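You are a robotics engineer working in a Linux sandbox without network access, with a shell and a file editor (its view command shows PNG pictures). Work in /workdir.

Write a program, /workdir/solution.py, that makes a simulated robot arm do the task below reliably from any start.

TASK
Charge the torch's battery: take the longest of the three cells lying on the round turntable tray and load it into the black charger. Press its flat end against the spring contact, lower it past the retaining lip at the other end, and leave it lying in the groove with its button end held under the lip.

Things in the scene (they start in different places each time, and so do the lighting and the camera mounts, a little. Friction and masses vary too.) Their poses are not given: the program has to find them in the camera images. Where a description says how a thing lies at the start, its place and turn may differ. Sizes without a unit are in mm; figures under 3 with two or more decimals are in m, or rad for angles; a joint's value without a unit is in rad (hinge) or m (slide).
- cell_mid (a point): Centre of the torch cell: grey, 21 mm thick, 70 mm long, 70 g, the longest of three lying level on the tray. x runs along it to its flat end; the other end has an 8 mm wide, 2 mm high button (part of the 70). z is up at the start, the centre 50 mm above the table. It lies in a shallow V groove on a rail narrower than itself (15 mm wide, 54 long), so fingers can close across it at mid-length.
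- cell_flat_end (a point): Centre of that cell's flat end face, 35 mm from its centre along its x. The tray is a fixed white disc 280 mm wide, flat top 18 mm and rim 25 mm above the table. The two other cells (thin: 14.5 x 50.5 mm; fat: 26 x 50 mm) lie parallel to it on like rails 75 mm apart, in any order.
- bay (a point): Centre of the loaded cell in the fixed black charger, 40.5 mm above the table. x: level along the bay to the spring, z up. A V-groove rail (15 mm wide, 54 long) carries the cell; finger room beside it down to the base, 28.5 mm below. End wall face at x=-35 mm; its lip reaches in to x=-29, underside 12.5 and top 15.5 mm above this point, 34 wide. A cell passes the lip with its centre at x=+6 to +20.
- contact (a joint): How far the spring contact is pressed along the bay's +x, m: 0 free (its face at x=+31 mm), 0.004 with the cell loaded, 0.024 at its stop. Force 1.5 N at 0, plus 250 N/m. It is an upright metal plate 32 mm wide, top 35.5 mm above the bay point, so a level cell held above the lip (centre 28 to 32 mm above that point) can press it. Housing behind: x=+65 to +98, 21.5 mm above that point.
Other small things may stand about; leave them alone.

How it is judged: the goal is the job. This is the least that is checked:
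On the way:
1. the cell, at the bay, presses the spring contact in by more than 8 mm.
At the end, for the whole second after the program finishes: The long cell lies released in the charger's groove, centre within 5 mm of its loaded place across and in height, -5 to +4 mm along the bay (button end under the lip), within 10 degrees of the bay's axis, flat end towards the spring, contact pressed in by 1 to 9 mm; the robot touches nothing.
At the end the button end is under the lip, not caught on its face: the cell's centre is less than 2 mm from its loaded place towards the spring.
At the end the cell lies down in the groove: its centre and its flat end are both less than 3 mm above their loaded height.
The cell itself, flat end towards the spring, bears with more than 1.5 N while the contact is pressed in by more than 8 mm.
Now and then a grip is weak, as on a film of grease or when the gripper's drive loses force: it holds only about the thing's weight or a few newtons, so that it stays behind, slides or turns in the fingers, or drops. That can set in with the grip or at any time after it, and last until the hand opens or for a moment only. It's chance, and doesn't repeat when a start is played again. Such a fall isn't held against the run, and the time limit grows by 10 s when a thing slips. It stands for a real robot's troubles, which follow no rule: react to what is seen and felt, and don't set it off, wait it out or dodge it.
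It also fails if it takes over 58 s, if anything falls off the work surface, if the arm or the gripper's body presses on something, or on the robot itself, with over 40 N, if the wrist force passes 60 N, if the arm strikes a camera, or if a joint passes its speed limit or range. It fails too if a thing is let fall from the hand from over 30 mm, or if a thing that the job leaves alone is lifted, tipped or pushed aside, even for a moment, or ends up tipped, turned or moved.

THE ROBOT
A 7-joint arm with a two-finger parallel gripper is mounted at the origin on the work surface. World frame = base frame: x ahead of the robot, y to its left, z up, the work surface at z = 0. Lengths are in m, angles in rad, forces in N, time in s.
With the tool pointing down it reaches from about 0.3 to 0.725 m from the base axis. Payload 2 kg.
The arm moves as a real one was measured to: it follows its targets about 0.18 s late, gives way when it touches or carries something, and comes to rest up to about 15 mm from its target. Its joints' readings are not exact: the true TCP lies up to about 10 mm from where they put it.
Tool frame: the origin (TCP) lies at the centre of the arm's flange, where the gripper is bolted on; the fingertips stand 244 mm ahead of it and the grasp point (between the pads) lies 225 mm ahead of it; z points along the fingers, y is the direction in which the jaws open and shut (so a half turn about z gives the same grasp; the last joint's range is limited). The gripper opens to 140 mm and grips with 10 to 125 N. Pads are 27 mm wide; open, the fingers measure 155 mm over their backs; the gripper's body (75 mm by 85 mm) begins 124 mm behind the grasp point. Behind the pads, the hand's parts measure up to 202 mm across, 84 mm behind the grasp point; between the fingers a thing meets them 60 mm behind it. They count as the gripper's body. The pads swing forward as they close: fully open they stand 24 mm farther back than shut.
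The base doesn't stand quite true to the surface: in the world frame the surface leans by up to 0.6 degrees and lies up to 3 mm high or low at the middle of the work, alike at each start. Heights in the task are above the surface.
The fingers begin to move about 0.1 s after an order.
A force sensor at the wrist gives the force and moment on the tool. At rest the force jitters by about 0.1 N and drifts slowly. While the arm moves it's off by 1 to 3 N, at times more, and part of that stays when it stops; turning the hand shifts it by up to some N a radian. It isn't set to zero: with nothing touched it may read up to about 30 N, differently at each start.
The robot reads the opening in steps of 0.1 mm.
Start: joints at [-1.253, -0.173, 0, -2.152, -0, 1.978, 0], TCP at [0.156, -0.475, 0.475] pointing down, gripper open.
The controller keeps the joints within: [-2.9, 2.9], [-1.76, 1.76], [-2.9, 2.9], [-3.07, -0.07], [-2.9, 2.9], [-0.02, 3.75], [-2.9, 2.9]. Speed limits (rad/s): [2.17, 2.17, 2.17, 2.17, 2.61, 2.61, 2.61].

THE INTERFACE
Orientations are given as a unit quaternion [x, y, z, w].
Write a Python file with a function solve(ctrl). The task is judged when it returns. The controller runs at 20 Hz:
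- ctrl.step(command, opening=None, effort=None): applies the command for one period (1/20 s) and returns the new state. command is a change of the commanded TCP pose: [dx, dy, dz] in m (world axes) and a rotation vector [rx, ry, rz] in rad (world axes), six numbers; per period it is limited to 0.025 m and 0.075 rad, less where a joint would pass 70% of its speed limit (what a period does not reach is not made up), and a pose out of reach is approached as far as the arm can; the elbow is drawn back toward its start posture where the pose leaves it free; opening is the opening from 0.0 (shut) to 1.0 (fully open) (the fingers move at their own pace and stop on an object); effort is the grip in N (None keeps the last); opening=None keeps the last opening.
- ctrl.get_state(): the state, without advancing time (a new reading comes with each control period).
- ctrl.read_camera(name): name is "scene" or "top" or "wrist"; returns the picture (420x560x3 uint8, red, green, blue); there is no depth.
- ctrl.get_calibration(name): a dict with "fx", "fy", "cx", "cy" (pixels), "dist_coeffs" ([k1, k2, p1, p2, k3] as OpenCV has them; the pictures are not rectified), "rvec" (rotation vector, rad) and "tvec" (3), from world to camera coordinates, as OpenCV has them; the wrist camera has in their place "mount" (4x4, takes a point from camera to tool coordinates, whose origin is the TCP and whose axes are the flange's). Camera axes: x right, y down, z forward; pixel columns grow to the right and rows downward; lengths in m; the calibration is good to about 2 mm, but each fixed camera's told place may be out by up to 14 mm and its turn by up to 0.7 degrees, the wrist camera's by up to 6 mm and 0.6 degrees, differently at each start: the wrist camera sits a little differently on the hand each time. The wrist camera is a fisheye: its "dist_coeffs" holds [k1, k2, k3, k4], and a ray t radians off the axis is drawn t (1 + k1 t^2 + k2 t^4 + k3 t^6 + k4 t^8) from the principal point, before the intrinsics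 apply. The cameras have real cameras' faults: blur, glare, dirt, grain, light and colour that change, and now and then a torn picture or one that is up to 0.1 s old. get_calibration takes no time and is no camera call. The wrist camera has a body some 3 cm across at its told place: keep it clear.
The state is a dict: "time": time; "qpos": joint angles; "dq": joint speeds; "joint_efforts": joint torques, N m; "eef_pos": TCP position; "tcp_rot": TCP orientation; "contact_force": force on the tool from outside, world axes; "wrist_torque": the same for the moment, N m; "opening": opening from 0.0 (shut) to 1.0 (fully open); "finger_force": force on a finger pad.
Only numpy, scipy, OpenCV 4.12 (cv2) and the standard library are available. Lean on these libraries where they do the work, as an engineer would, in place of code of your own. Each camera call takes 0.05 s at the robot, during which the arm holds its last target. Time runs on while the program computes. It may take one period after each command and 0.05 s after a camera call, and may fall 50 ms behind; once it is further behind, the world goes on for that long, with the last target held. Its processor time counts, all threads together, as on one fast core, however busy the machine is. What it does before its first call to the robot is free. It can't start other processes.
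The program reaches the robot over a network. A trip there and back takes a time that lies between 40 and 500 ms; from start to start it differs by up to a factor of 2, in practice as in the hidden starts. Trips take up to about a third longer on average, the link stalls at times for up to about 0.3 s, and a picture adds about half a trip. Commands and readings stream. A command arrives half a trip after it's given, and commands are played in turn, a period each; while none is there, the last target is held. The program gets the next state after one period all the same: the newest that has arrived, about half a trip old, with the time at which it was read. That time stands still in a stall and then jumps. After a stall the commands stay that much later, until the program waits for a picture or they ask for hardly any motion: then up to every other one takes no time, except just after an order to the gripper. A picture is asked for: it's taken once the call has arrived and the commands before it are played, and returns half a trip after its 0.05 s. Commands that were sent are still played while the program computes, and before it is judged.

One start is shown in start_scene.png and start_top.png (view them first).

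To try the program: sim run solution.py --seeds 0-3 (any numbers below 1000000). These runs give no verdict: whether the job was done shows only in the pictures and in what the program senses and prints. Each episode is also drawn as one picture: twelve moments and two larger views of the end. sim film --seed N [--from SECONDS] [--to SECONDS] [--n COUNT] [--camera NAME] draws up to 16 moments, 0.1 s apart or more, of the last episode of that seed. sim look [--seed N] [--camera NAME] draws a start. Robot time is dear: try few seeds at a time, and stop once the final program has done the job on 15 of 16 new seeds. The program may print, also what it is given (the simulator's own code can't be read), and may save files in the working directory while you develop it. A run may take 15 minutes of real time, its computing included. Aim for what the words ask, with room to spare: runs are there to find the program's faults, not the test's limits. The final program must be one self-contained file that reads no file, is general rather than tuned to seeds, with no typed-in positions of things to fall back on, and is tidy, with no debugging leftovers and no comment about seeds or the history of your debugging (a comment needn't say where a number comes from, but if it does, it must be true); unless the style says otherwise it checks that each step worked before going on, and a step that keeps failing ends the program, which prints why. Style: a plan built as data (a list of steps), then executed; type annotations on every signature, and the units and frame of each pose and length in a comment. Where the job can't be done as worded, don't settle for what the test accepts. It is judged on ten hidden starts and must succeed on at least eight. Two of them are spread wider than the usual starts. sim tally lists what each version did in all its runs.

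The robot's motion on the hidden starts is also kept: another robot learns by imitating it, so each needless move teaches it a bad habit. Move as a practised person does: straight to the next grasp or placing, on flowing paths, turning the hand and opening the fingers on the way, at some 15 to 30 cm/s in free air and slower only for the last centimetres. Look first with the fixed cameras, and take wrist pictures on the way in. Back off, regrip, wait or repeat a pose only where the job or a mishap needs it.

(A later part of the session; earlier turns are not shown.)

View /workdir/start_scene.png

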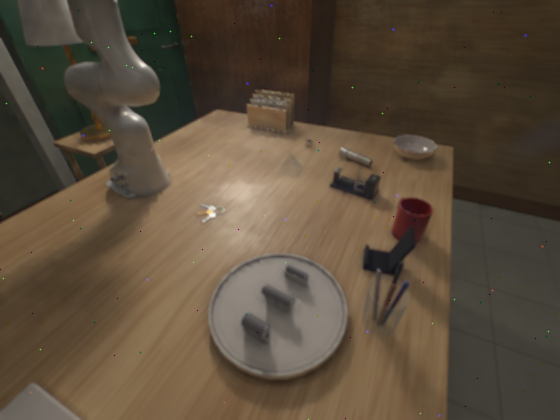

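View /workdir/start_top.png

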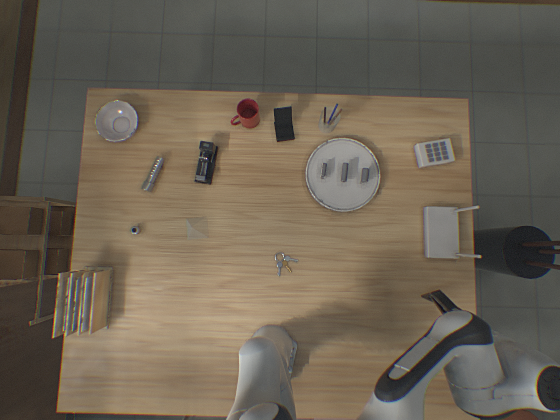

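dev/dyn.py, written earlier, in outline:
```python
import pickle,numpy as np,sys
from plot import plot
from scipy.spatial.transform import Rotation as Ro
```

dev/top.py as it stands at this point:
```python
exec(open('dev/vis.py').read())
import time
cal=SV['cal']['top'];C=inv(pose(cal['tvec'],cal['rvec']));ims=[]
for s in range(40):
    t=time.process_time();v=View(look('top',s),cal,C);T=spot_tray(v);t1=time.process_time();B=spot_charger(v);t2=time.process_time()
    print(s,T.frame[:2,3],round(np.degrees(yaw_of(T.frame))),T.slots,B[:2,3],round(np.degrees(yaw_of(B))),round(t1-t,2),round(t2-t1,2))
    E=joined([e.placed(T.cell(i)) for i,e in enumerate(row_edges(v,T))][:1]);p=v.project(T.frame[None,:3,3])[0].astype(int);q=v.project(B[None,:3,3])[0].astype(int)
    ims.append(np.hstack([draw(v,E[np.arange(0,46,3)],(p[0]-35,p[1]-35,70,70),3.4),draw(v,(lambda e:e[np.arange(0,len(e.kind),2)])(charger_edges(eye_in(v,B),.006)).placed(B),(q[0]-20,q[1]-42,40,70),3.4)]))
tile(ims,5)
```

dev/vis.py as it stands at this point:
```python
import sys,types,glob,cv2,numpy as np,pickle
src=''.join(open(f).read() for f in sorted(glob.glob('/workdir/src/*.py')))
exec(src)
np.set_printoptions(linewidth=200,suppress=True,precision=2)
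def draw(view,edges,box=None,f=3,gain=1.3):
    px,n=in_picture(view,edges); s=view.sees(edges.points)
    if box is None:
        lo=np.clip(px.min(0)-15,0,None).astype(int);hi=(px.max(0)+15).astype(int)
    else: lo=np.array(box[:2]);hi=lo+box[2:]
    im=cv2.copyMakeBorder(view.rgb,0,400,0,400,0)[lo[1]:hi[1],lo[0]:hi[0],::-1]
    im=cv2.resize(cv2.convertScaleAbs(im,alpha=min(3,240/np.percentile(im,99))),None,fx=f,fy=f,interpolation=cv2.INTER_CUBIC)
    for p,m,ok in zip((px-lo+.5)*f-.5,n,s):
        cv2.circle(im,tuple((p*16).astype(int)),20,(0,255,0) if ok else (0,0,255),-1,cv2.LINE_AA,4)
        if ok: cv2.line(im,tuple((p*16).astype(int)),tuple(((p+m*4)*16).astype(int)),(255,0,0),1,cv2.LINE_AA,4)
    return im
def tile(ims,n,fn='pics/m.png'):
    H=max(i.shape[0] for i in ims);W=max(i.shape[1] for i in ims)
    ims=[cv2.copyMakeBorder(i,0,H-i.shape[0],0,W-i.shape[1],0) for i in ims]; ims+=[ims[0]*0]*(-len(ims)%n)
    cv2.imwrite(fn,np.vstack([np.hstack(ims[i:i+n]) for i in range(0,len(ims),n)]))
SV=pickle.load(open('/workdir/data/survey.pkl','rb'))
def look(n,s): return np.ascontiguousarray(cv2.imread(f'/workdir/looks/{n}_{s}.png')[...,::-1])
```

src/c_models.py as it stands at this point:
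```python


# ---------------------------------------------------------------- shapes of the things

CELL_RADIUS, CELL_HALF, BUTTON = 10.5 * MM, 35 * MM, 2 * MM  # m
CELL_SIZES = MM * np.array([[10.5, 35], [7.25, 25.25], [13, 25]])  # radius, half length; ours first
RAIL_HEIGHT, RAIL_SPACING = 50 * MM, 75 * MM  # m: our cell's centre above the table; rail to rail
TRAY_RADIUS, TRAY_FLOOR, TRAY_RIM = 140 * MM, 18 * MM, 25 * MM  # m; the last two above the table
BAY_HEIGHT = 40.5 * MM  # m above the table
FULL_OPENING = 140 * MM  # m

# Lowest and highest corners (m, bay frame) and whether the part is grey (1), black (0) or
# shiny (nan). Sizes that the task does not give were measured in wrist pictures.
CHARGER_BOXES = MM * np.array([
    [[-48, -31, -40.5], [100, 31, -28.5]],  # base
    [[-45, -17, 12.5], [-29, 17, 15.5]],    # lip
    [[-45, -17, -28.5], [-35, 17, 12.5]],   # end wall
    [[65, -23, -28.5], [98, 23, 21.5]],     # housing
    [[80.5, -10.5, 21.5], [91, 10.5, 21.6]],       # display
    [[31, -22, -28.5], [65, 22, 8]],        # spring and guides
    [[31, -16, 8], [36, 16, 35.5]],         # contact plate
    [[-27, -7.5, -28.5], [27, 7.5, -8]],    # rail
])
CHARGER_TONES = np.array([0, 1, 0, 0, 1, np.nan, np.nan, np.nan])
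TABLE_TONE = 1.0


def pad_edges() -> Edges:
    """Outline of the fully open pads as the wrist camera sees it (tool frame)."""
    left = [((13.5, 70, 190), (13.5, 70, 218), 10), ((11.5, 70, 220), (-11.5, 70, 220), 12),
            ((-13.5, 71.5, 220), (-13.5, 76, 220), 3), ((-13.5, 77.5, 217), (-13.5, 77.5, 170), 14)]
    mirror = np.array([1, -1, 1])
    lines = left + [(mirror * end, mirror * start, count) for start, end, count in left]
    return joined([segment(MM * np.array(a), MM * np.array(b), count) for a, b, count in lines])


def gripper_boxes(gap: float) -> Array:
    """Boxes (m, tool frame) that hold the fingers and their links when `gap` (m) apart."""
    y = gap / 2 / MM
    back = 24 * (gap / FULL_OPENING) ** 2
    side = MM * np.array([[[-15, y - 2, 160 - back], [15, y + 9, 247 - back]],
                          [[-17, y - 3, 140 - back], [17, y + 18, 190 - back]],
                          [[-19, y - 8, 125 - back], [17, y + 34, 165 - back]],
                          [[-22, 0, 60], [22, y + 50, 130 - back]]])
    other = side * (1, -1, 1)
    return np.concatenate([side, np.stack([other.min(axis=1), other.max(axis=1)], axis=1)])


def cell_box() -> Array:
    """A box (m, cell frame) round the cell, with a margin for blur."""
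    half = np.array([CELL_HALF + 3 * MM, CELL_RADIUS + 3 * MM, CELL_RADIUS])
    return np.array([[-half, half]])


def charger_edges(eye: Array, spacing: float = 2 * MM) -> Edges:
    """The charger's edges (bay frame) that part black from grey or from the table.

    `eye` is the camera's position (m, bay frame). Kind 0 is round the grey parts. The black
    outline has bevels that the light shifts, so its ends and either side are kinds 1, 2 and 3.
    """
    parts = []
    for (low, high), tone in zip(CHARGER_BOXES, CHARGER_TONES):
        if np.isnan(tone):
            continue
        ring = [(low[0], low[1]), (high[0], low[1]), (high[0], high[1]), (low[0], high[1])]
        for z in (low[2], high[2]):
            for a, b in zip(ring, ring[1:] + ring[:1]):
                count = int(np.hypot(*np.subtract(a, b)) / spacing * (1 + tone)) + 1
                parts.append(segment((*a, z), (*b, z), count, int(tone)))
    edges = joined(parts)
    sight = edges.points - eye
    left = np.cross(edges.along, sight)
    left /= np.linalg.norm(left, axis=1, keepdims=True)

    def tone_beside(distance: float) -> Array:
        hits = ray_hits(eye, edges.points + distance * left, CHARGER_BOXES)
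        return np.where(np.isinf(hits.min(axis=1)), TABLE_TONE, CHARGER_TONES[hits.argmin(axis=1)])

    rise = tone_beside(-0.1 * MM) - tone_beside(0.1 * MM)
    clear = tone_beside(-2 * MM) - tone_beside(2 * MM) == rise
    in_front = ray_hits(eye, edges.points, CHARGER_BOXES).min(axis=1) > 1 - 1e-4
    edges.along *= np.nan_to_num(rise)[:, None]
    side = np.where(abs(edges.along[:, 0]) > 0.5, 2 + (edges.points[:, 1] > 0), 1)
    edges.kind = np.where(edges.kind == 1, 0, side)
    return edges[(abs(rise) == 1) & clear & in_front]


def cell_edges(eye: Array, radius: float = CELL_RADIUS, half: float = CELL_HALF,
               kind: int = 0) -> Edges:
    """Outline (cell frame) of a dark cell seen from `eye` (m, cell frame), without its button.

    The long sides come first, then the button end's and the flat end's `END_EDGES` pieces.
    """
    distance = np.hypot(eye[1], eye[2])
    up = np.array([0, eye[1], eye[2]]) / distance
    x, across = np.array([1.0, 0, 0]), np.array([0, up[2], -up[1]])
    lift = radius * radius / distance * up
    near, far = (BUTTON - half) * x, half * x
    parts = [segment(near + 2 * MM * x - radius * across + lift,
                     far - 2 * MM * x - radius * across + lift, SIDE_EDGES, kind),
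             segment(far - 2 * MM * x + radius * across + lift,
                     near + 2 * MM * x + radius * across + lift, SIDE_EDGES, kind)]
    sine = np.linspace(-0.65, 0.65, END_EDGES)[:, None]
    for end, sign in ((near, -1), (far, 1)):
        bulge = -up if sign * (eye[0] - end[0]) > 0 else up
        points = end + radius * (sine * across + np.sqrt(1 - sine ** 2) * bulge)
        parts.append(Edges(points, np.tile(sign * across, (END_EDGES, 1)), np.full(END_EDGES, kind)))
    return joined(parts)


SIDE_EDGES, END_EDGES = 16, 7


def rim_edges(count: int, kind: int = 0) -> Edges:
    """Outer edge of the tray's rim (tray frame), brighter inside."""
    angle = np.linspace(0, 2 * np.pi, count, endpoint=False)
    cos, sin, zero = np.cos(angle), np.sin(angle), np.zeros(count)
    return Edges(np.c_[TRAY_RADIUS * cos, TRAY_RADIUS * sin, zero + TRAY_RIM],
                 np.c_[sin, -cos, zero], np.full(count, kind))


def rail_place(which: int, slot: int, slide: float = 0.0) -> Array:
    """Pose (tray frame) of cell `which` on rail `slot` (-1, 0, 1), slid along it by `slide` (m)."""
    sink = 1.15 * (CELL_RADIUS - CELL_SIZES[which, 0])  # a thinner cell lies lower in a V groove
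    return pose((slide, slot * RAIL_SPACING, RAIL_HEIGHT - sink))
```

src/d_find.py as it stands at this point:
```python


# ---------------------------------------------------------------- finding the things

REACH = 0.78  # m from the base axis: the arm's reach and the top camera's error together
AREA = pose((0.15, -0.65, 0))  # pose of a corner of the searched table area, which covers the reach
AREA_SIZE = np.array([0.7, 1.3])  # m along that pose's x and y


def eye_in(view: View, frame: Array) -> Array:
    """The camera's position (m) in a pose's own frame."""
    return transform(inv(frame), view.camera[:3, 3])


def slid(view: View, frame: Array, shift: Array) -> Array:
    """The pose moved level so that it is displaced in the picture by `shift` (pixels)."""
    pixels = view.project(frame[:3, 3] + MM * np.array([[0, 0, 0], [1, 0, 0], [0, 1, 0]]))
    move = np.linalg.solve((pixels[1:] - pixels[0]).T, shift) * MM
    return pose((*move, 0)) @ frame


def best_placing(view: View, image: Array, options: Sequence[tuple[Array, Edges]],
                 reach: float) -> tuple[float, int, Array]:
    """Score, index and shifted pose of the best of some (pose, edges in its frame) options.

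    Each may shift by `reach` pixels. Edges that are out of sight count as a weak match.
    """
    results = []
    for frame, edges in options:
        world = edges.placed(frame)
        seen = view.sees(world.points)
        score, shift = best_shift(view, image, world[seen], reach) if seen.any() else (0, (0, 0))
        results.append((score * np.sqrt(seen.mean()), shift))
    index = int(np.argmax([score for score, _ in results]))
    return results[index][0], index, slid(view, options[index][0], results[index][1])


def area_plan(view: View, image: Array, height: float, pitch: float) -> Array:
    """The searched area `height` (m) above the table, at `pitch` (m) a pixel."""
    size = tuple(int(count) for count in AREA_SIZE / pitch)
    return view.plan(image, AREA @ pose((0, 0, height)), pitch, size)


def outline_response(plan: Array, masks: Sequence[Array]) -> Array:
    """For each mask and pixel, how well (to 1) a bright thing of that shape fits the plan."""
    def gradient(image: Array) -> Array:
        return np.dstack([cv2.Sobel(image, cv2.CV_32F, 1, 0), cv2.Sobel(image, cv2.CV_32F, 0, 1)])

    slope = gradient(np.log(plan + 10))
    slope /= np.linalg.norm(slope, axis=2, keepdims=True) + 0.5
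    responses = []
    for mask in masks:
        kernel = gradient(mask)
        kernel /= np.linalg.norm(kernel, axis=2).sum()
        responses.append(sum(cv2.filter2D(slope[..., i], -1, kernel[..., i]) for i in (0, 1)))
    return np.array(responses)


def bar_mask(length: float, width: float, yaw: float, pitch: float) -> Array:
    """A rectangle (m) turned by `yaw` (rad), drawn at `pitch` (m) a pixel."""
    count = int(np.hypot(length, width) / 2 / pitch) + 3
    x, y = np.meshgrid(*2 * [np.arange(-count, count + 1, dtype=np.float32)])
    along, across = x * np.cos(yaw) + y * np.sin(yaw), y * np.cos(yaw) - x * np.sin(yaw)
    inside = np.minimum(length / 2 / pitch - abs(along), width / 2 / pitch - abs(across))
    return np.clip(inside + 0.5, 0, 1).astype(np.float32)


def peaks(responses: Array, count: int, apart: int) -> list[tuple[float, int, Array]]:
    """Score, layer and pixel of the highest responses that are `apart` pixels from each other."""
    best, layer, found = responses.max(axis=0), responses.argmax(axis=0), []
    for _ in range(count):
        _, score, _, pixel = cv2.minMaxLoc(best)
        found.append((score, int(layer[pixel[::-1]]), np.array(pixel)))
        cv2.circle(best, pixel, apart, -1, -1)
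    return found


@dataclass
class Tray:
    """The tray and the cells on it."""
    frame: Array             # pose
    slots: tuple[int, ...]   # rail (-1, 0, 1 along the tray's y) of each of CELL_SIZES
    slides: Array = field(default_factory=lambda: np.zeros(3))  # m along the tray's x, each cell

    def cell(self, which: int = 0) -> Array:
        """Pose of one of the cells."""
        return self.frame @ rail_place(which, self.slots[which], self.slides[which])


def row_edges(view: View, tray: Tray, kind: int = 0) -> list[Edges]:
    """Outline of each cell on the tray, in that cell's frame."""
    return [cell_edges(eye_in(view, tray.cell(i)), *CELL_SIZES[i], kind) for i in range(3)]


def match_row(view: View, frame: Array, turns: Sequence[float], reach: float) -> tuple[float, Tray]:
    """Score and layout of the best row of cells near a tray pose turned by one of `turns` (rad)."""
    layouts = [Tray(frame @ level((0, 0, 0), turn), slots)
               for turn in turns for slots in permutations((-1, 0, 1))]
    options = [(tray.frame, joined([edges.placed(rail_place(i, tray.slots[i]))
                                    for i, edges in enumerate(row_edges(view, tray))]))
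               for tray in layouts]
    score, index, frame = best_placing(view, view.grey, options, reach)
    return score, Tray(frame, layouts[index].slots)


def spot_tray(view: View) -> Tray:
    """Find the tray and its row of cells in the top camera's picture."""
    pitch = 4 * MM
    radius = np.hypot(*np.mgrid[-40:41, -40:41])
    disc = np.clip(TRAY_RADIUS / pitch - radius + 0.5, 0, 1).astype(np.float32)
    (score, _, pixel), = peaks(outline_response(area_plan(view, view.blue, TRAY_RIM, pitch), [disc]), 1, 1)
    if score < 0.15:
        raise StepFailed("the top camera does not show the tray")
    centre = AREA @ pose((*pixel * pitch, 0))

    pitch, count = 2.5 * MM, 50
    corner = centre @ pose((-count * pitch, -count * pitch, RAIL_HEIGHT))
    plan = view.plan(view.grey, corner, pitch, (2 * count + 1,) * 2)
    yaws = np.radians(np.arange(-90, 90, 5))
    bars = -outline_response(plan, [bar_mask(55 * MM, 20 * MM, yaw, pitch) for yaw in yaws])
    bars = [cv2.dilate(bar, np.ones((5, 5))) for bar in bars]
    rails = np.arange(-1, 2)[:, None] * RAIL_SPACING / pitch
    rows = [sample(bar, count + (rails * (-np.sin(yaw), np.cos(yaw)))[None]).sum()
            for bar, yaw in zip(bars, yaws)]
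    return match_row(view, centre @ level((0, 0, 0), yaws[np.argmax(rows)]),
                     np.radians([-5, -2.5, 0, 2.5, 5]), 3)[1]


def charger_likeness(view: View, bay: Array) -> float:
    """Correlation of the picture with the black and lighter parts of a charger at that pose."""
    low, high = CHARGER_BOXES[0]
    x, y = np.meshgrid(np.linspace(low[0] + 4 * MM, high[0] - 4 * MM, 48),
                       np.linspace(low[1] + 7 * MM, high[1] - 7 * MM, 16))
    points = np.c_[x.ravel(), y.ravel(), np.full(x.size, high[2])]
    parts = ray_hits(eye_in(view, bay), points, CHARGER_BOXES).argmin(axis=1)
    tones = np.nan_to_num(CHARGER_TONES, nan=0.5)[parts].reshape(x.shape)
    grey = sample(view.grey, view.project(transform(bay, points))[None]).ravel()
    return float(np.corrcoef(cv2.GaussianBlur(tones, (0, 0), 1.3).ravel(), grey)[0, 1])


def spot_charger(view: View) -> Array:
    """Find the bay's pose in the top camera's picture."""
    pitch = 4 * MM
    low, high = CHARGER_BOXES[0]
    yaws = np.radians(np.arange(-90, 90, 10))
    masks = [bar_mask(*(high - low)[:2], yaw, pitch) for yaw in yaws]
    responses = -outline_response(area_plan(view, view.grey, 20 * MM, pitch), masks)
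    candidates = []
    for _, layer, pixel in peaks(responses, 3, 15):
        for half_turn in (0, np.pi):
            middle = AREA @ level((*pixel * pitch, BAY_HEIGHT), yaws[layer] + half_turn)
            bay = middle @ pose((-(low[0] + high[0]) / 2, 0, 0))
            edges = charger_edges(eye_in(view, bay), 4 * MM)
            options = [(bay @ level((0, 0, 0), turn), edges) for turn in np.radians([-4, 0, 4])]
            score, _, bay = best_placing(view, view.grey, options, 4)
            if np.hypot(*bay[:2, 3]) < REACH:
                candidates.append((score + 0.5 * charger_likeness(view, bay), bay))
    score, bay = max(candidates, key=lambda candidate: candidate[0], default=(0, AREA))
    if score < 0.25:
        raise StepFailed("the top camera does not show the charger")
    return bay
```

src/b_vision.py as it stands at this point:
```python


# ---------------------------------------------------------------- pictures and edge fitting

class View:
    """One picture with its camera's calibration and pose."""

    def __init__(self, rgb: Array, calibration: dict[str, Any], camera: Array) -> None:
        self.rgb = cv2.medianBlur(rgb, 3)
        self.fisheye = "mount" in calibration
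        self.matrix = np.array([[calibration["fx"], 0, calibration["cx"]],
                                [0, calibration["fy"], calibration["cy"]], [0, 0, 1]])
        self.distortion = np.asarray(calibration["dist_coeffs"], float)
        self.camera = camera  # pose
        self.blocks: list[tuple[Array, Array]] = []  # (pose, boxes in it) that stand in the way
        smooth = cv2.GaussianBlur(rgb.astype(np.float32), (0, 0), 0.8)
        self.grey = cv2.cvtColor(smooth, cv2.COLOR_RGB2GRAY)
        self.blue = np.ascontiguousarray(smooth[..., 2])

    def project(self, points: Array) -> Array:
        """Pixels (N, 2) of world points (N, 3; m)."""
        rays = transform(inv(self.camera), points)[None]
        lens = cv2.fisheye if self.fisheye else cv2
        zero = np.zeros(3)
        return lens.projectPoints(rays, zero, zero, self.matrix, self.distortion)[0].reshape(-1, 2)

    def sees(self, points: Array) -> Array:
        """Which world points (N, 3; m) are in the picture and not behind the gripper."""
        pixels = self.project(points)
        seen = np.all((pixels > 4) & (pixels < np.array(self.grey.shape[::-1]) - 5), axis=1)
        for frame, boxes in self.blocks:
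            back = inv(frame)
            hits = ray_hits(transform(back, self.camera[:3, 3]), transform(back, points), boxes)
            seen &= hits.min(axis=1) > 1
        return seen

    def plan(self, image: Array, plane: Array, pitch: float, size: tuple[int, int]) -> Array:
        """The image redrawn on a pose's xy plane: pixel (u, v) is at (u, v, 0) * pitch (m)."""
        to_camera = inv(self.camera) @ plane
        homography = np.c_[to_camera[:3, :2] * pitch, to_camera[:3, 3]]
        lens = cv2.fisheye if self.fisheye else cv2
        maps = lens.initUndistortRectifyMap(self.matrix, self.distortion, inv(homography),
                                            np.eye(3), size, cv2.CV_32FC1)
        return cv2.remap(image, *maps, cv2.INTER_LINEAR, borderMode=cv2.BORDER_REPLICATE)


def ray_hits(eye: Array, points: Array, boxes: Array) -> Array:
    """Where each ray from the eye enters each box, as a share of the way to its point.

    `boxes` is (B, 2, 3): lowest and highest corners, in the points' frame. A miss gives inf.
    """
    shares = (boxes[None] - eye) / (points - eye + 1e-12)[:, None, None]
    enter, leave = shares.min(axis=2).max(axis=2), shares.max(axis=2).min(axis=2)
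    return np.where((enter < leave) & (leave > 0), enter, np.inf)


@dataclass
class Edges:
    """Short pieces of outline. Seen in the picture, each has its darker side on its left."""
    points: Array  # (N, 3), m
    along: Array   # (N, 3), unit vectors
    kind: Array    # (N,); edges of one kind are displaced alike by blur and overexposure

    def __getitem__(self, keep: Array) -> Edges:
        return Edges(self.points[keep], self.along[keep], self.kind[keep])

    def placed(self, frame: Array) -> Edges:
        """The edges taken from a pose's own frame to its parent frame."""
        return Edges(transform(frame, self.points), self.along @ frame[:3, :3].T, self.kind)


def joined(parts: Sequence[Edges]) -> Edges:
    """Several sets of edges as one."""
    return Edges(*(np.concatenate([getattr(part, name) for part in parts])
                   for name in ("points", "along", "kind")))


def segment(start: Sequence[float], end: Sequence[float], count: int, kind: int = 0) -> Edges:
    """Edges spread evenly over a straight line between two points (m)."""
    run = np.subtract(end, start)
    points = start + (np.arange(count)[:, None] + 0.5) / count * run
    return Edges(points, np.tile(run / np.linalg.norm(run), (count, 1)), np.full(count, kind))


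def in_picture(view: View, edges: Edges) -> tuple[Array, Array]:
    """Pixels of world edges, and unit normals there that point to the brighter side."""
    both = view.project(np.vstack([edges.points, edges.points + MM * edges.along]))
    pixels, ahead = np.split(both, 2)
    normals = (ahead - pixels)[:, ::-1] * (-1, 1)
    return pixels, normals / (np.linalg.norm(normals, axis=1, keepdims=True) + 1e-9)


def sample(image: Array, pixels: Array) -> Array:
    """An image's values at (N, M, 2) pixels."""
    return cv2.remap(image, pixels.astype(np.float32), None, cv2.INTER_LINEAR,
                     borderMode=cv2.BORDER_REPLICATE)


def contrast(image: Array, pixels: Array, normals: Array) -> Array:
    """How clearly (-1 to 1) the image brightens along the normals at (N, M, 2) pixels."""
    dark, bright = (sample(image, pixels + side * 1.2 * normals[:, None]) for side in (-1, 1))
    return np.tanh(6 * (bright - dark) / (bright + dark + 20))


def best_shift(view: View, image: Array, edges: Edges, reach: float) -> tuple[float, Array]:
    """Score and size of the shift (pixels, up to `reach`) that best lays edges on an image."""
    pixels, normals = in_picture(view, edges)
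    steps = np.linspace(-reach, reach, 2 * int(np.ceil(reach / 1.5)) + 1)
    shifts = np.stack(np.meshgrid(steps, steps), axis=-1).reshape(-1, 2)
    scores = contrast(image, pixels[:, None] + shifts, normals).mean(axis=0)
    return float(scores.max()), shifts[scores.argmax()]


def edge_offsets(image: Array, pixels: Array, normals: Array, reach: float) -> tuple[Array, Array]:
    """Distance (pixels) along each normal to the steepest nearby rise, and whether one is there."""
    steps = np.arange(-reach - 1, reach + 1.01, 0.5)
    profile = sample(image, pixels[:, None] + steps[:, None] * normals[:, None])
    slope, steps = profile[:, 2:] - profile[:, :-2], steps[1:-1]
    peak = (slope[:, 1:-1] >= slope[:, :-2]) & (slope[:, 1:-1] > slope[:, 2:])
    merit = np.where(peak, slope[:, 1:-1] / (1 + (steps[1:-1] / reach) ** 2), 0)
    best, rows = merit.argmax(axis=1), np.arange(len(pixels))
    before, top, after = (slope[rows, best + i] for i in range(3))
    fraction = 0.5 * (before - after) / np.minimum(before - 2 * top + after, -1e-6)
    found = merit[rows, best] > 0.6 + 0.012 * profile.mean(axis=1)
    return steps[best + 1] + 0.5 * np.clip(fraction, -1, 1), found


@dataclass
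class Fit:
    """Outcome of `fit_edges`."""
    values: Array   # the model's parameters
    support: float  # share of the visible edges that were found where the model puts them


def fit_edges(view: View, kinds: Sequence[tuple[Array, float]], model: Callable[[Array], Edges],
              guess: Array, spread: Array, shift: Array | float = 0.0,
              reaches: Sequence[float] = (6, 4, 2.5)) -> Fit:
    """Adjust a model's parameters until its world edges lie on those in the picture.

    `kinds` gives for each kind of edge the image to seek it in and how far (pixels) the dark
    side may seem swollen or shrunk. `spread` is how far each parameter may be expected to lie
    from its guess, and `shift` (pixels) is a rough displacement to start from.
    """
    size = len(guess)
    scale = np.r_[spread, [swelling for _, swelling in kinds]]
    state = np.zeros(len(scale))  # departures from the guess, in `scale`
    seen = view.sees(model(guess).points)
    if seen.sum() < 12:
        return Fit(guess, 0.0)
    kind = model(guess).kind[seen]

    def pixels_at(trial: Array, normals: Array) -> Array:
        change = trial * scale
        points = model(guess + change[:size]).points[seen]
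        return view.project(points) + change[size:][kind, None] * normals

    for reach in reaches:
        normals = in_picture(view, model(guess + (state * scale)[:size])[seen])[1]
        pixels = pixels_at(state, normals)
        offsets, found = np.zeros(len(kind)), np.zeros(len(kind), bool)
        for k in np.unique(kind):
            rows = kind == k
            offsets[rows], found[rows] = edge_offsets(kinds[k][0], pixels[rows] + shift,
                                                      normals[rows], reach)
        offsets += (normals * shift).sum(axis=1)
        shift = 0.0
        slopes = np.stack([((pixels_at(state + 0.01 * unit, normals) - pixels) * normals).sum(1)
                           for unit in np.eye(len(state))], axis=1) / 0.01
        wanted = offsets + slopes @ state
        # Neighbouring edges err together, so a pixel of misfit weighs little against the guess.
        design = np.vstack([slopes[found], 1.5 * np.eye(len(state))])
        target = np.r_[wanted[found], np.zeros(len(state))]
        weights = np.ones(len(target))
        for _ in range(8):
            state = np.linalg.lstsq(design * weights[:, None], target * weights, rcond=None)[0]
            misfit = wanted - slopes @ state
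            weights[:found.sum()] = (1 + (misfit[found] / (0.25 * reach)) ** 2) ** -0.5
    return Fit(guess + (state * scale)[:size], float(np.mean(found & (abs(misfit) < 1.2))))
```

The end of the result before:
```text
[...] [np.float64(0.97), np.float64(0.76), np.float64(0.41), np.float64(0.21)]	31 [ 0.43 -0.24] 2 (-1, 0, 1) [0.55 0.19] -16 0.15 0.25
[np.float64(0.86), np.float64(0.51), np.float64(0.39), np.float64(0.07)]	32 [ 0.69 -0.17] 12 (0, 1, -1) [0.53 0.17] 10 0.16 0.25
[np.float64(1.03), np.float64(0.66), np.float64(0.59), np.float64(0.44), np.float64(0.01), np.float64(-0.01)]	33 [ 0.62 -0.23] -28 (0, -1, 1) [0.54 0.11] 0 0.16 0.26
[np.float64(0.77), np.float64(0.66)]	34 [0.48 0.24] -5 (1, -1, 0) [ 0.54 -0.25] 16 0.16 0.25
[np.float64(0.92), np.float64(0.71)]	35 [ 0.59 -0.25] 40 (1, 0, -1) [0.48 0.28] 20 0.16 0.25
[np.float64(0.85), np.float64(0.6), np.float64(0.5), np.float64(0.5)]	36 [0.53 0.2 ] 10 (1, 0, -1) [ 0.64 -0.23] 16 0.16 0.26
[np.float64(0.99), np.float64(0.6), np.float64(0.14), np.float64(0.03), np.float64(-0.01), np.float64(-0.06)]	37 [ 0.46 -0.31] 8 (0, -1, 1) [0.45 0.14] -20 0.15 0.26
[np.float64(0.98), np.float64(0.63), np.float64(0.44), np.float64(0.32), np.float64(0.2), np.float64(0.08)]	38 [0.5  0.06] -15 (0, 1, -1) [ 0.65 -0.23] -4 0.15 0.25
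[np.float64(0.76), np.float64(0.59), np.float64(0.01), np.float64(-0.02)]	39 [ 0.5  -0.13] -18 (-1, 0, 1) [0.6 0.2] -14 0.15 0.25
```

```bash
cd /workdir; cat > dev/top2.py <<'E'
exec(open('dev/vis.py').read())
cal=SV['cal']['top'];C=inv(pose(cal['tvec'],cal['rvec']));ims=[];S=[];VB=[]
for s in range(40):
    v=View(look('top',s),cal,C);B=spot_charger(v);E=charger_edges(eye_in(v,B))
    f=fit_edges(v,[(v.grey,.3)]*4,lambda x:E.placed(B@level((*x[:2],0),x[2])),np.zeros(3),np.array([.005,.005,.05]),reaches=(2,1.5));B=B@level((*f.values[:2],0),f.values[2]);VB.append((v,B))
    p=v.plan(v.grey,B@pose((-.06,-.04,0)),.001,(175,80));m=p[15:65,15:155];ims.append((p-m.mean())/m.std())
    low, high = CHARGER_BOXES[0]
    x, y = np.meshgrid(np.linspace(low[0] + 4 * MM, high[0] - 4 * MM, 48),np.linspace(low[1] + 7 * MM, high[1] - 7 * MM, 16))
    points = np.c_[x.ravel(), y.ravel(), np.full(x.size, high[2])]
    parts = ray_hits(eye_in(v, B), points, CHARGER_BOXES).argmin(axis=1).reshape(x.shape)
    g=sample(v.grey, v.project(transform(B, points))[None]).ravel();g=(g-g.mean())/g.std()
    S.append(np.linalg.lstsq(np.array([cv2.GaussianBlur((parts==k)*1.,(0,0),1.3).ravel() for k in (0,1,3,4,5,6,7)]).T,g,rcond=None)[0])
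print(np.median(S,0),np.std(S,0))
cv2.imwrite('pics/m.png',cv2.resize(np.clip(np.median(ims,0)*50+90,0,255),None,fx=5,fy=5,interpolation=cv2.INTER_CUBIC))
E
python3 dev/top2.py
```

View /workdir/pics/m.png

```text
[-0.91  1.87 -0.36  1.65 -0.05  1.52  1.04] [0.17 0.44 0.28 1.43 0.28 1.03 0.32]
[ WARN:0@12.126] global loadsave.cpp:1063 imwrite_ Unsupported depth image for selected encoder is fallbacked to CV_8U.
```

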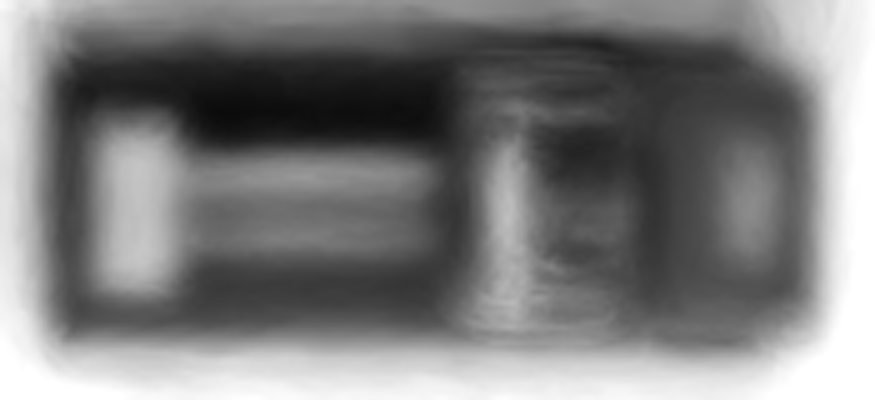

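```bash
cd /workdir; python3 - <<'E'
s=open('src/c_models.py').read()
s=s.replace("TABLE_TONE = 1.0\n","TABLE_TONE = 1.0\nCHARGER_SHADES = np.array([0, 1, 0, 0.2, 0.8, 0.3, 0.85, 0.7])  # usual brightness seen from above\n")
open('src/c_models.py','w').write(s)
s=open('src/d_find.py').read()
s=s.replace("np.nan_to_num(CHARGER_TONES, nan=0.5)[parts]","CHARGER_SHADES[parts]").replace("score + 0.5 * charger_likeness","score + charger_likeness").replace("score < 0.25","score < 0.5")
s+='''

def measure_mount(rgb: Array, calibration: dict[str, Any]) -> tuple[Array, float]:
    """The wrist camera's pose in the tool frame, from the open pads, and the fit's support."""
    told = np.asarray(calibration["mount"], float)
    view, pads = View(rgb, calibration, told), pad_edges()
    fit = fit_edges(view, [(view.grey, 1.0)],
                    lambda x: pads.placed(told @ inv(told @ pose(x[:3], x[3:]))), np.zeros(6),
                    np.repeat([3 * MM, 0.005], 3), best_shift(view, view.grey, pads, 16)[1],
                    (8, 5, 3, 2.5))
    return told @ pose(fit.values[:3], fit.values[3:]), fit.support


def measure_tray(view: View, rough: Tray) -> tuple[Tray, float]:
    """The tray and its cells as a wrist picture shows them, and the fit's support."""
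    rim = rim_edges(90)
    frame = best_placing(view, view.blue, [(rough.frame, rim)], 42)[2]
    fit = fit_edges(view, [(view.blue, 0.7)], lambda x: rim.placed(frame @ pose(x)), np.zeros(3),
                    np.full(3, 10 * MM), reaches=(8, 4))
    tray = match_row(view, frame @ pose(fit.values), np.radians([-6, -3, 0, 3, 6]), 7)[1]
    cells = row_edges(view, tray, 1)

    def layout(x: Array) -> Tray:
        return Tray(tray.frame @ pose(x[:3], x[3:6]), tray.slots, x[6:9])

    def model(x: Array) -> Edges:
        trial = layout(x)
        return joined([rim.placed(trial.frame @ pose((*x[9:], 0)))]
                      + [edges.placed(trial.cell(i)) for i, edges in enumerate(cells)])

    spread = np.r_[np.full(3, 8 * MM), 0.008, 0.008, 0.05, np.full(5, 4 * MM)]
    fit = fit_edges(view, [(view.blue, 0.7), (view.grey, 0.7)], model, np.zeros(11), spread)
    DBG['tray']=fit.values
    return layout(fit.values), fit.support


def measure_bay(view: View, rough: Array, doubt: float, height_doubt: float) -> tuple[Array, float]:
    """The bay's pose as a wrist picture shows it, and the fit's support.

    `doubt` and `height_doubt` (m) say how far the rough pose may be out, level and in height.
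    """
    edges = charger_edges(eye_in(view, rough))
    turns = np.radians([-5, -2.5, 0, 2.5, 5] if doubt > 5 * MM else [0])
    bay = best_placing(view, view.grey, [(rough @ level((0, 0, 0), turn), edges[::2]) for turn in turns],
                       1400 * doubt)[2]
    edges = charger_edges(eye_in(view, bay))
    kinds = [(view.grey, swelling) for swelling in (1.0, 3.0, 3.0, 3.0)]
    fit = fit_edges(view, kinds, lambda x: edges.placed(bay @ level(x[:3], x[3])), np.zeros(4),
                    np.array([5 * MM, 5 * MM, height_doubt, 0.05]), reaches=(5, 3.5, 2.5))
    return bay @ level(fit.values[:3], fit.values[3]), fit.support
DBG={}
'''
open('src/d_find.py','w').write(s)
s=open('src/b_vision.py').read()
s=s.replace("keep: Array) -> Edges","keep: Array | slice) -> Edges")
open('src/b_vision.py','w').write(s)
E
cat > dev/w1.py <<'E'
exec(open('dev/vis.py').read())
import time
cal=SV['cal']['wrist'];PIC={p[0]:p for p in SV['pics'][:-2]};M=measure_mount(PIC['start'][2],cal)[0]
def tool(s): return pose(s['eef_pos'],Rotation.from_quat(s['tcp_rot']).as_rotvec())
def wview(p):
    T=tool(p[4]);v=View(p[2],cal,T@M);v.blocks=[(T,gripper_boxes(p[4]['opening']*.14))];return v
c=SV['cal']['top'];tv=View(PIC['top'][2],c,inv(pose(c['tvec'],c['rvec'])));T0=spot_tray(tv);B0=spot_charger(tv);print(T0.cell()[:3,3]*1e3,B0[:3,3]*1e3);ims=[]
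for n in('c200','c140','c100','c100b'):
    v=wview(PIC[n]);t=time.process_time();T,s=measure_tray(v,T0);print(n,round(s,2),T.slots,T.cell()[:3,3]*1e3,np.degrees(yaw_of(T.frame)).round(2),DBG['tray']*1e3,time.process_time()-t)
    ims.append(draw(v,joined([rim_edges(90).placed(T.frame)]+[e.placed(T.cell(i)) for i,e in enumerate(row_edges(v,T))]),f=2.5))
for n in('b200','b140','b115','bfwd','bside','btilt'):
    v=wview(PIC[n]);t=time.process_time();B,s=measure_bay(v,B0,.025,.004);print(n,round(s,2),B[:3,3]*1e3,np.degrees(yaw_of(B)).round(2),time.process_time()-t)
tile(ims,2)
E
python3 dev/w1.py;  sed -i 's/^    score, bay = max(candidates.*/&\n    print([round(float(c[0]),2) for c in sorted(candidates,key=lambda c:-c[0])][:3]) #DBG/' src/d_find.py; python3 dev/top.py | paste - - | cut -c1-100; sed -i '/#DBG/d' src/d_find.py; python3 dev/w1.py >/dev/null
```

View /workdir/pics/m.png

```text
[696.67 125.3   50.  ] [ 480.39 -170.51   40.5 ]
c200 0.87 (1, -1, 0) [689.1  115.47  58.81] -41.84 [  0.78  -0.6   -4.05  -2.95  -2.41 -40.92  -1.27   0.98  -0.62   1.1    0.18] 0.11237555900000018
c140 0.86 (1, -1, 0) [689.13 117.43  58.22] -41.83 [  1.98  -0.64  -3.48  -3.68  -3.31 -40.72  -1.46   1.58  -0.36   0.74   0.26] 0.09556666999999996
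c100 0.87 (1, -1, 0) [689.37 118.74  58.04] -41.89 [ 1.66 -1.78 -3.72 -3.06 -3.65 10.56 -1.38  1.38 -0.26  0.67  0.11] 0.081396048
c100b 0.87 (1, -1, 0) [689.91 118.25  58.6 ] -41.64 [ 1.77 -1.74 -3.6  -0.53 -6.17 14.93 -0.47  0.95 -0.61  0.56 -0.15] 0.08239138300000004
b200 0.82 [ 474.8  -185.72   42.91] 10.42 0.17327370199999992
b140 0.95 [ 475.26 -182.84   43.06] 11.21 0.14969566300000015
b115 0.93 [ 475.71 -181.71   43.88] 11.24 0.11196058200000003
bfwd 0.8 [ 475.74 -182.29   41.66] 10.87 0.1608486029999998
bside 0.88 [ 471.11 -182.03   40.38] 10.58 0.1640674360000003
btilt 0.84 [ 475.44 -184.23   41.9 ] 11.11 0.10048026300000013
[1.25, 0.57, 0.51]	0 [0.65 0.07] -42 (1, -1, 0) [ 0.48 -0.17] 10 0.14 0.23
[1.12, 0.92, 0.56]	1 [ 0.56 -0.13] 15 (0, 1, -1) [0.6  0.14] -4 0.12 0.23
[1.39, 0.79, 0.59]	2 [0.51 0.1 ] -42 (1, 0, -1) [ 0.47 -0.14] -24 0.12 0.22
[1.45, 0.77, 0.29]	3 [ 0.44 -0.19] -8 (0, 1, -1) [0.62 0.08] -16 0.14 0.25
[1.42, 0.91, 0.34]	4 [0.62 0.05] -15 (1, 0, -1) [ 0.55 -0.14] -16 0.15 0.25
[1.07, 0.8, 0.76]	5 [ 0.6  -0.24] 12 (-1, 0, 1) [0.55 0.32] -20 0.16 0.27
[1.55, 0.89, 0.72]	6 [0.59 0.25] 20 (1, 0, -1) [ 0.48 -0.24] -10 0.16 0.27
[1.46, 0.92, 0.8]	7 [ 0.54 -0.3 ] -27 (0, -1, 1) [0.51 0.11] 14 0.16 0.27
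[1.41, 0.81, 0.3]	8 [0.56 0.27] 2 (1, -1, 0) [ 0.58 -0.29] -10 0.16 0.26
[1.42, 0.85, 0.14]	9 [ 0.47 -0.11] 25 (1, 0, -1) [0.63 0.1 ] 20 0.16 0.26
[1.32, 1.01, 0.68]	10 [0.54 0.22] 10 (1, 0, -1) [ 0.63 -0.14] 14 0.16 0.26
[1.14, 0.79]	11 [0.56 0.06] -55 (-1, 1, 0) [ 0.59 -0.16] -16 0.16 0.26
[1.3, 0.92]	12 [ 0.46 -0.11] 12 (1, 0, -1) [0.53 0.3 ] -20 0.16 0.25
[1.24, 0.73, -0.01]	13 [ 0.48 -0.23] -15 (0, -1, 1) [0.61 0.12] -24 0.14 0.26
[1.35, 0.97, 0.18]	14 [ 0.54 -0.31] -8 (-1, 0, 1) [0.49 0.25] 10 0.16 0.24
[1.36, 0.85, 0.77]	15 [0.59 0.15] -12 (1, 0, -1) [ 0.53 -0.15] -10 0.14 0.25
[1.24, 0.99, 0.15]	16 [ 0.54 -0.19] 12 (0, -1, 1) [0.57 0.13] 16 0.14 0.23
[1.43, 0.78, 0.52]	17 [0.58 0.22] -8 (0, 1, -1) [ 0.53 -0.23] 4 0.15 0.25
[1.28, 0.91, 0.29]	18 [ 0.55 -0.25] -38 (1, 0, -1) [0.67 0.28] 0 0.13 0.23
[1.29, 0.7, -0.14]	19 [ 0.57 -0.19] -20 (-1, 1, 0) [0.53 0.15] 0 0.13 0.23
[1.39, 0.68, 0.21]	20 [ 0.49 -0.32] -22 (0, 1, -1) [0.5  0.21] 24 0.14 0.23
[1.49, 0.8, -0.11]	21 [0.66 0.25] -37 (-1, 0, 1) [ 0.56 -0.19] -16 0.13 0.22
[1.51, 0.91, 0.15]	22 [ 0.65 -0.07] 18 (-1, 1, 0) [0.62 0.26] 14 0.13 0.23
[1.44, 0.79, 0.45]	23 [0.54 0.16] 2 (1, -1, 0) [ 0.52 -0.1 ] -14 0.13 0.23
[1.52, 0.99, 0.88]	24 [ 0.44 -0.31] -5 (-1, 0, 1) [0.61 0.2 ] -24 0.13 0.23
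[1.44, 0.79, 0.73]	25 [0.52 0.08] -5 (1, 0, -1) [ 0.62 -0.32] 14 0.13 0.23
[1.48, 0.85, -0.11]	26 [0.55 0.17] 27 (1, 0, -1) [ 0.59 -0.09] -16 0.14 0.23
[1.52, 0.88, 0.78]	27 [ 0.62 -0.09] -22 (-1, 1, 0) [0.57 0.25] -16 0.13 0.25
[1.28, 0.78, 0.71]	28 [0.58 0.2 ] 0 (-1, 0, 1) [ 0.6  -0.14] 20 0.15 0.26
[1.54, 0.82, 0.36]	29 [0.5  0.09] 2 (-1, 0, 1) [ 0.62 -0.14] -4 0.15 0.26
[1.35, 0.7]	30 [0.48 0.17] -10 (0, 1, -1) [ 0.54 -0.26] -16 0.15 0.26
[1.35, 0.9, 0.3]	31 [ 0.43 -0.24] 2 (-1, 0, 1) [0.55 0.19] -16 0.15 0.26
[1.25, 0.56, 0.47]	32 [ 0.69 -0.17] 12 (0, 1, -1) [0.53 0.17] 10 0.16 0.23
[1.44, 0.82, 0.76]	33 [ 0.62 -0.23] -28 (0, -1, 1) [0.54 0.11] 0 0.15 0.25
[1.09, 0.73]	34 [0.48 0.24] -5 (1, -1, 0) [ 0.54 -0.25] 16 0.14 0.24
[1.31, 0.79]	35 [ 0.59 -0.25] 40 (1, 0, -1) [0.48 0.28] 20 0.13 0.21
[1.2, 0.87, 0.87]	36 [0.53 0.2 ] 10 (1, 0, -1) [ 0.64 -0.23] 16 0.12 0.2
[1.41, 0.7, -0.09]	37 [ 0.46 -0.31] 8 (0, -1, 1) [0.45 0.14] -20 0.14 0.21
[1.24, 0.66, 0.61]	38 [0.5  0.06] -15 (0, 1, -1) [ 0.65 -0.23] -4 0.12 0.23
[1.12, 0.69, -0.2]	39 [ 0.5  -0.13] -18 (-1, 0, 1) [0.6 0.2] -14 0.12 0.23
```

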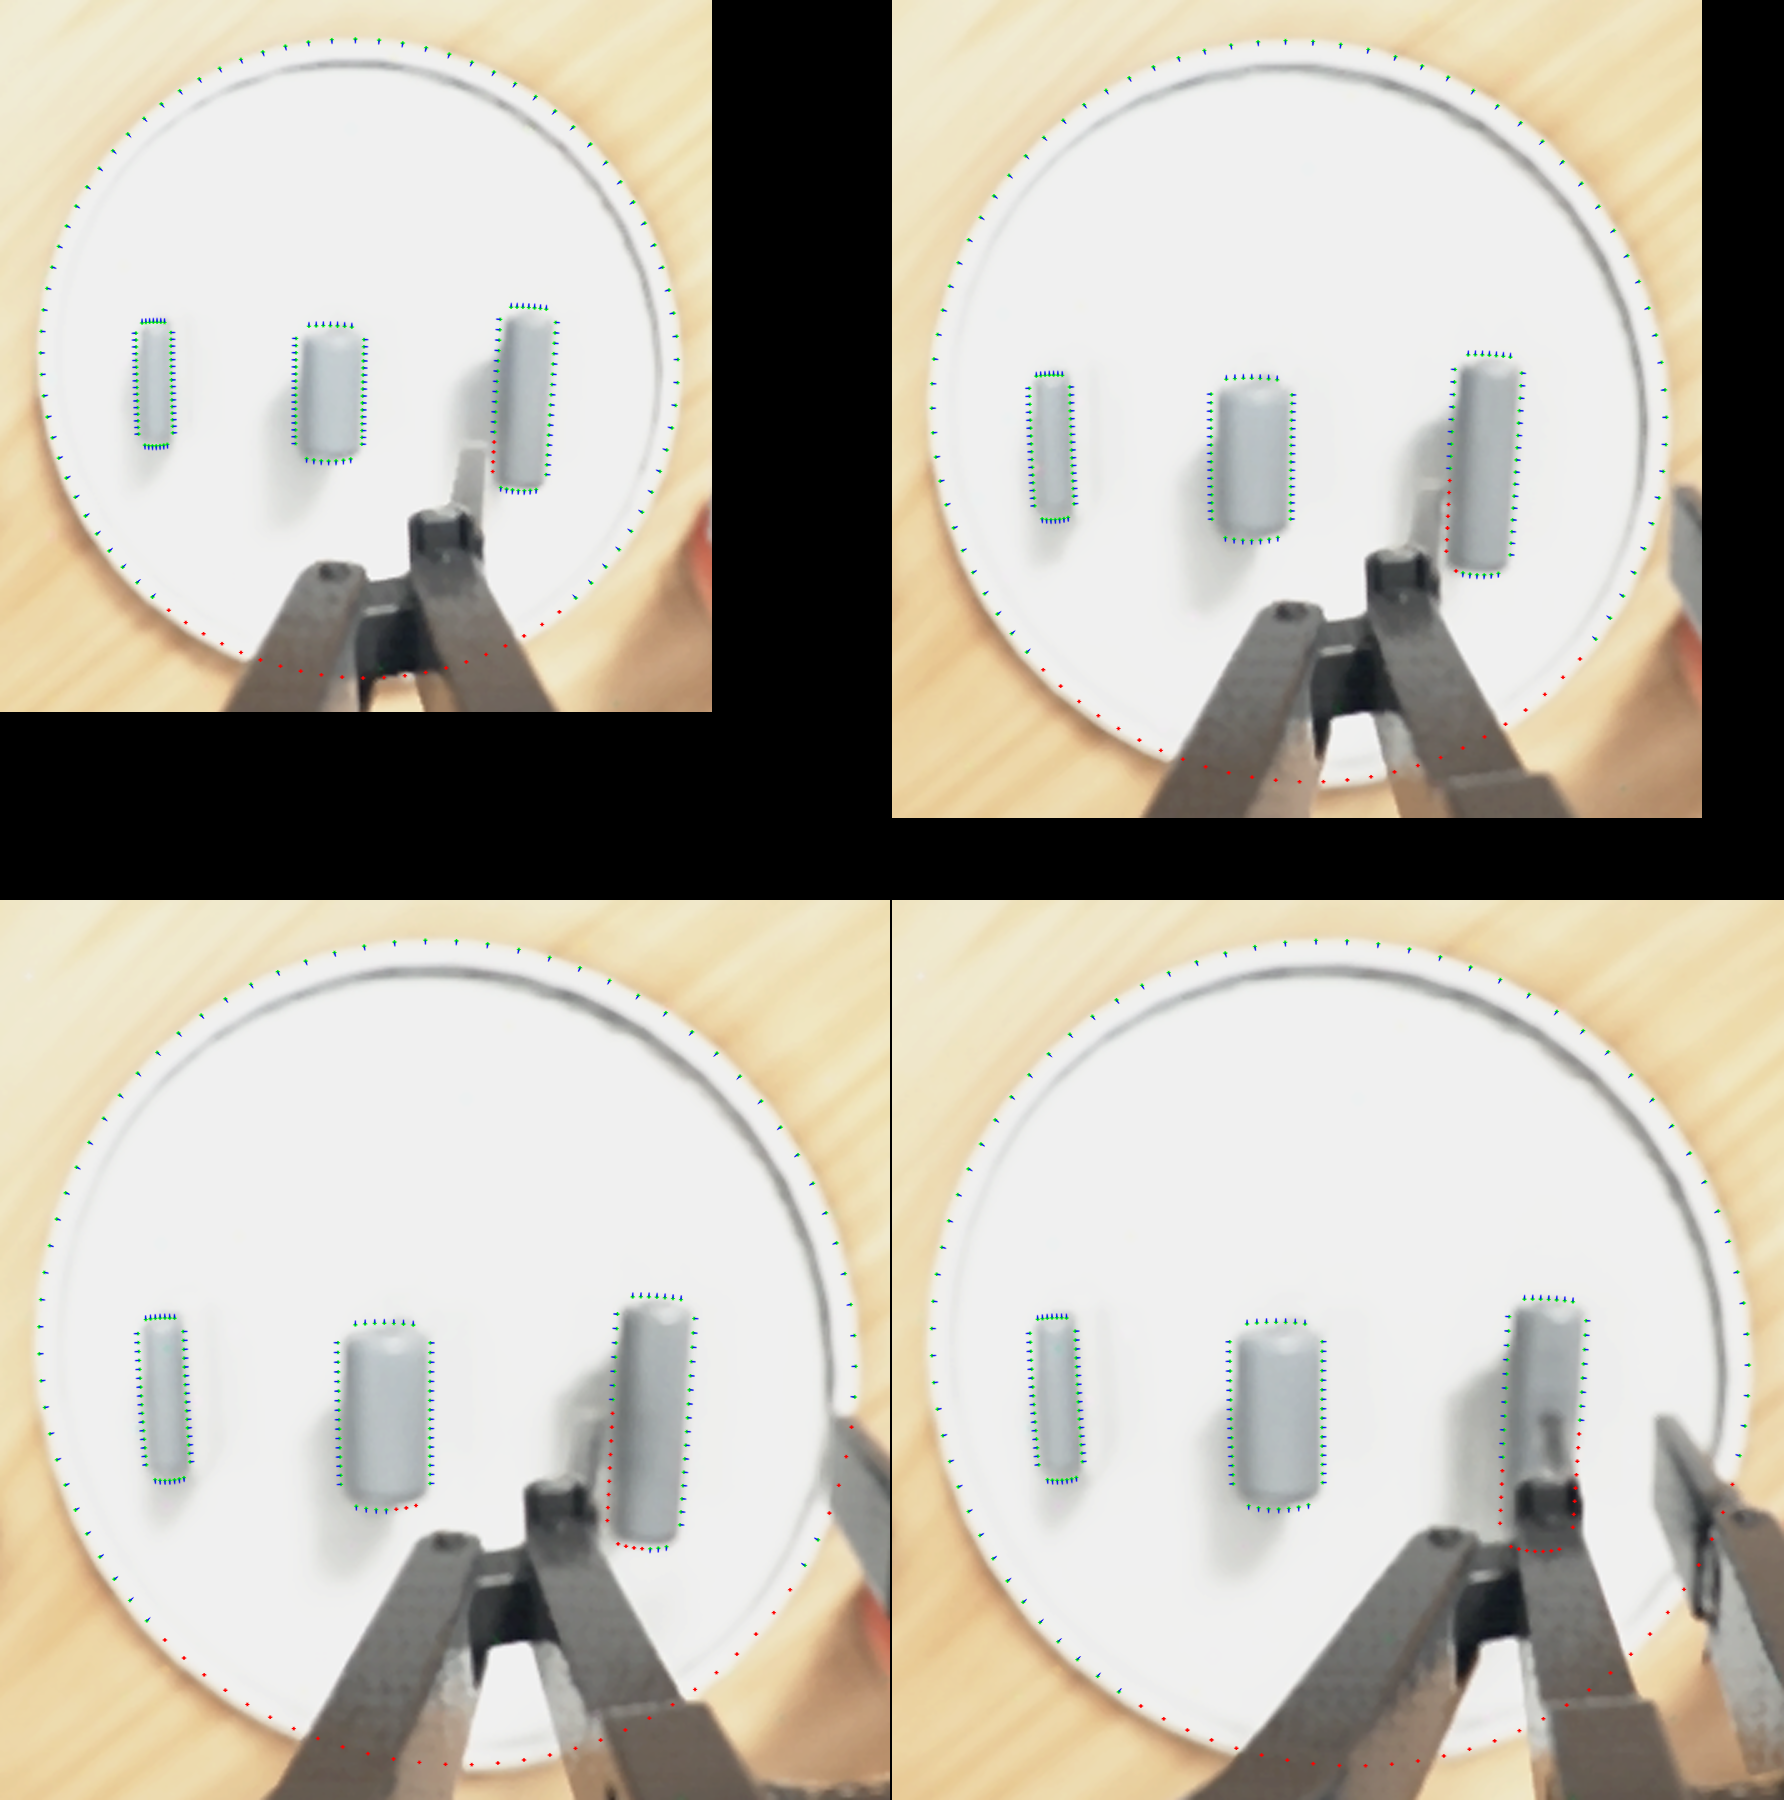

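```bash
cd /workdir; cat > dev/ba.py <<'E'
exec(open('dev/w1.py').read().split("for n in('c200'")[0])
sys.path.insert(0,'dev');from dyn import fk
obs=[]
def add(n,E,F,kind,v,imgs):
    W=E.placed(F);s=v.sees(W.points);W=W[s];E=E[s];px,nr=in_picture(v,W);off=np.zeros(len(px));ok=off>0
    for k in np.unique(E.kind):
        r=E.kind==k;off[r],ok[r]=edge_offsets(imgs[k],px[r],nr[r],3)
    obs.append((n,kind,E[ok],(px+off[:,None]*nr)[ok],nr[ok],v))
for n in('c200','c140','c100'):
    v=wview(PIC[n]);T,s=measure_tray(v,T0);TF=T.frame
    add(n,joined([rim_edges(90)]+[e.placed(rail_place(i,T.slots[i],[-.002,.0005,-.0012][i])) for i,e in enumerate(row_edges(v,T,1))]),T.frame,0,v,[v.blue,v.grey])
for n in('b200','b140','b115','bfwd','bside','btilt'):
    v=wview(PIC[n]);B,s=measure_bay(v,B0,.025,.004);add(n,charger_edges(eye_in(v,B)),B,1,v,[v.grey]*4)
for n,*_ in obs: print(n,PIC[n][4]['qpos'],PIC[n][4]['joint_efforts'])
def run(name,sq,sm,st):
    sc=np.r_[sq,[1e-5]*3,[sm]*3,np.tile([.02,.02,.02,st,st,.05],2),[1,1,1,1,1,1]]
    def res(z,split=False):
        x=z*sc;r=[z*1.5];piv=inv(M)@pose((0,0,.21))
        for n,k,E,t,nr,v in obs:
            v.camera=fk(PIC[n][4]['qpos']+x[:7])[0]@M@piv@pose(x[7:10],x[10:13])@inv(piv)
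            F=[TF,B][k]@pose(x[13+6*k:16+6*k],x[16+6*k:19+6*k])
            r.append(((v.project(transform(F,E.points))-t)*nr).sum(1)+x[25+2*k+E.kind])
        return r if split else np.concatenate(r)
    s=least_squares(res,np.zeros(len(sc)),loss='soft_l1',f_scale=.5);x=s.x*sc
    print(name,round(s.cost,1),'q',x[:7]*1e3,'mount',x[10:13]*1e3,'\n   tray',x[13:19]*1e3,'bay',x[19:25]*1e3,np.array([np.mean(abs(r)) for r in res(s.x,True)[1:]]))
run('none',[1e-6]*7,1e-6,.01);run('tilts',[1e-6]*7,1e-6,.1);run('mount',[1e-6]*7,.05,.05);run('joints',[.02]*7,1e-6,.05);run('both',[.01]*7,.005,.005)
E
python3 dev/ba.py
```

```text
[696.67 125.3   50.  ] [ 480.39 -170.51   40.5 ]
c200 [ 0.15  0.52  0.03 -1.35  0.    1.88  0.85] [  0.39 -46.26  -0.05  25.03   0.09   2.17   0.53]
c140 [ 0.16  0.59  0.02 -1.39  0.    1.97  0.85] [  0.4  -49.39  -0.02  22.97   0.19   3.03   0.49]
c100 [ 0.16  0.63  0.02 -1.43  0.    2.05  0.85] [  0.4  -49.18  -0.06  22.42   0.25   3.03   0.48]
b200 [-0.59 -0.13  0.24 -2.23  0.04  2.1  -0.53] [  0.44 -24.31  -2.09  24.07  -0.31   2.83  -0.47]
b140 [-0.5  -0.02  0.16 -2.27  0.02  2.24 -0.53] [  0.43 -28.41  -1.21  21.18  -0.37   2.94  -0.1 ]
b115 [-0.45  0.01  0.11 -2.3   0.02  2.3  -0.53] [  0.43 -28.79  -1.07  20.46  -0.39   2.95  -0.  ]
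bfwd [-0.38  0.2   0.08 -2.06  0.    2.27 -0.5 ] [  0.3  -35.2   -0.47  23.04  -0.23   2.1    0.49]
bside [-0.68  0.26  0.14 -2.    0.39  1.97 -2.49] [ -0.78 -35.74   1.26  22.44   1.94   0.98  -0.51]
btilt [-0.27  0.29 -0.01 -1.9  -0.06  1.92 -0.47] [  0.28 -37.59  -0.95  22.73  -0.45   1.2    0.51]
none 929.1 q [ 0.  0. -0. -0.  0. -0. -0.] mount [ 0. -0. -0.] 
   tray [ 1.05 -1.6  -1.71 -2.42 -5.02 -2.88] bay [ -1.07   0.68   1.29 -27.85  26.17  -4.94] [1.35 0.48 1.27 1.3  0.43 1.02 1.06 2.34 1.02]
tilts 925.2 q [-0.  0.  0. -0.  0. -0. -0.] mount [ 0. -0. -0.] 
   tray [ 1.08 -1.6  -1.71 -2.67 -5.94 -2.87] bay [ -1.06   0.66   1.32 -30.17  26.97  -4.94] [1.35 0.48 1.27 1.31 0.43 1.02 1.06 2.35 1.02]
mount 694.0 q [-0.  0.  0. -0.  0. -0. -0.] mount [ 10.71 -16.99 -27.18] 
   tray [ 1.98 -0.06 -2.27  7.57  9.89 24.55] bay [ -1.29   0.09   0.03 -38.13  22.15  15.82] [0.76 0.46 0.81 1.11 0.8  1.66 0.7  2.   0.6 ]
joints 271.1 q [  4.13 -18.91 -18.02 -12.13  31.33  -3.47  -6.68] mount [ 0. -0.  0.] 
   tray [ -1.76  -1.98   5.23  12.85   2.85 -17.56] bay [ -2.42   3.72   5.71 -24.02   7.69 -30.62] [0.52 0.44 0.57 0.46 0.44 0.42 0.47 0.7  0.53]
both 256.5 q [-0.44 -2.72 -4.45 -7.15 26.34 -1.16 -8.8 ] mount [ 6.66 -4.99 -0.88] 
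   tray [-6.6   1.08 -3.6  14.18 14.13 -5.94] bay [ -1.47   7.78  -0.65 -12.97  15.67 -16.52] [0.45 0.45 0.53 0.39 0.43 0.44 0.4  0.69 0.48]
```

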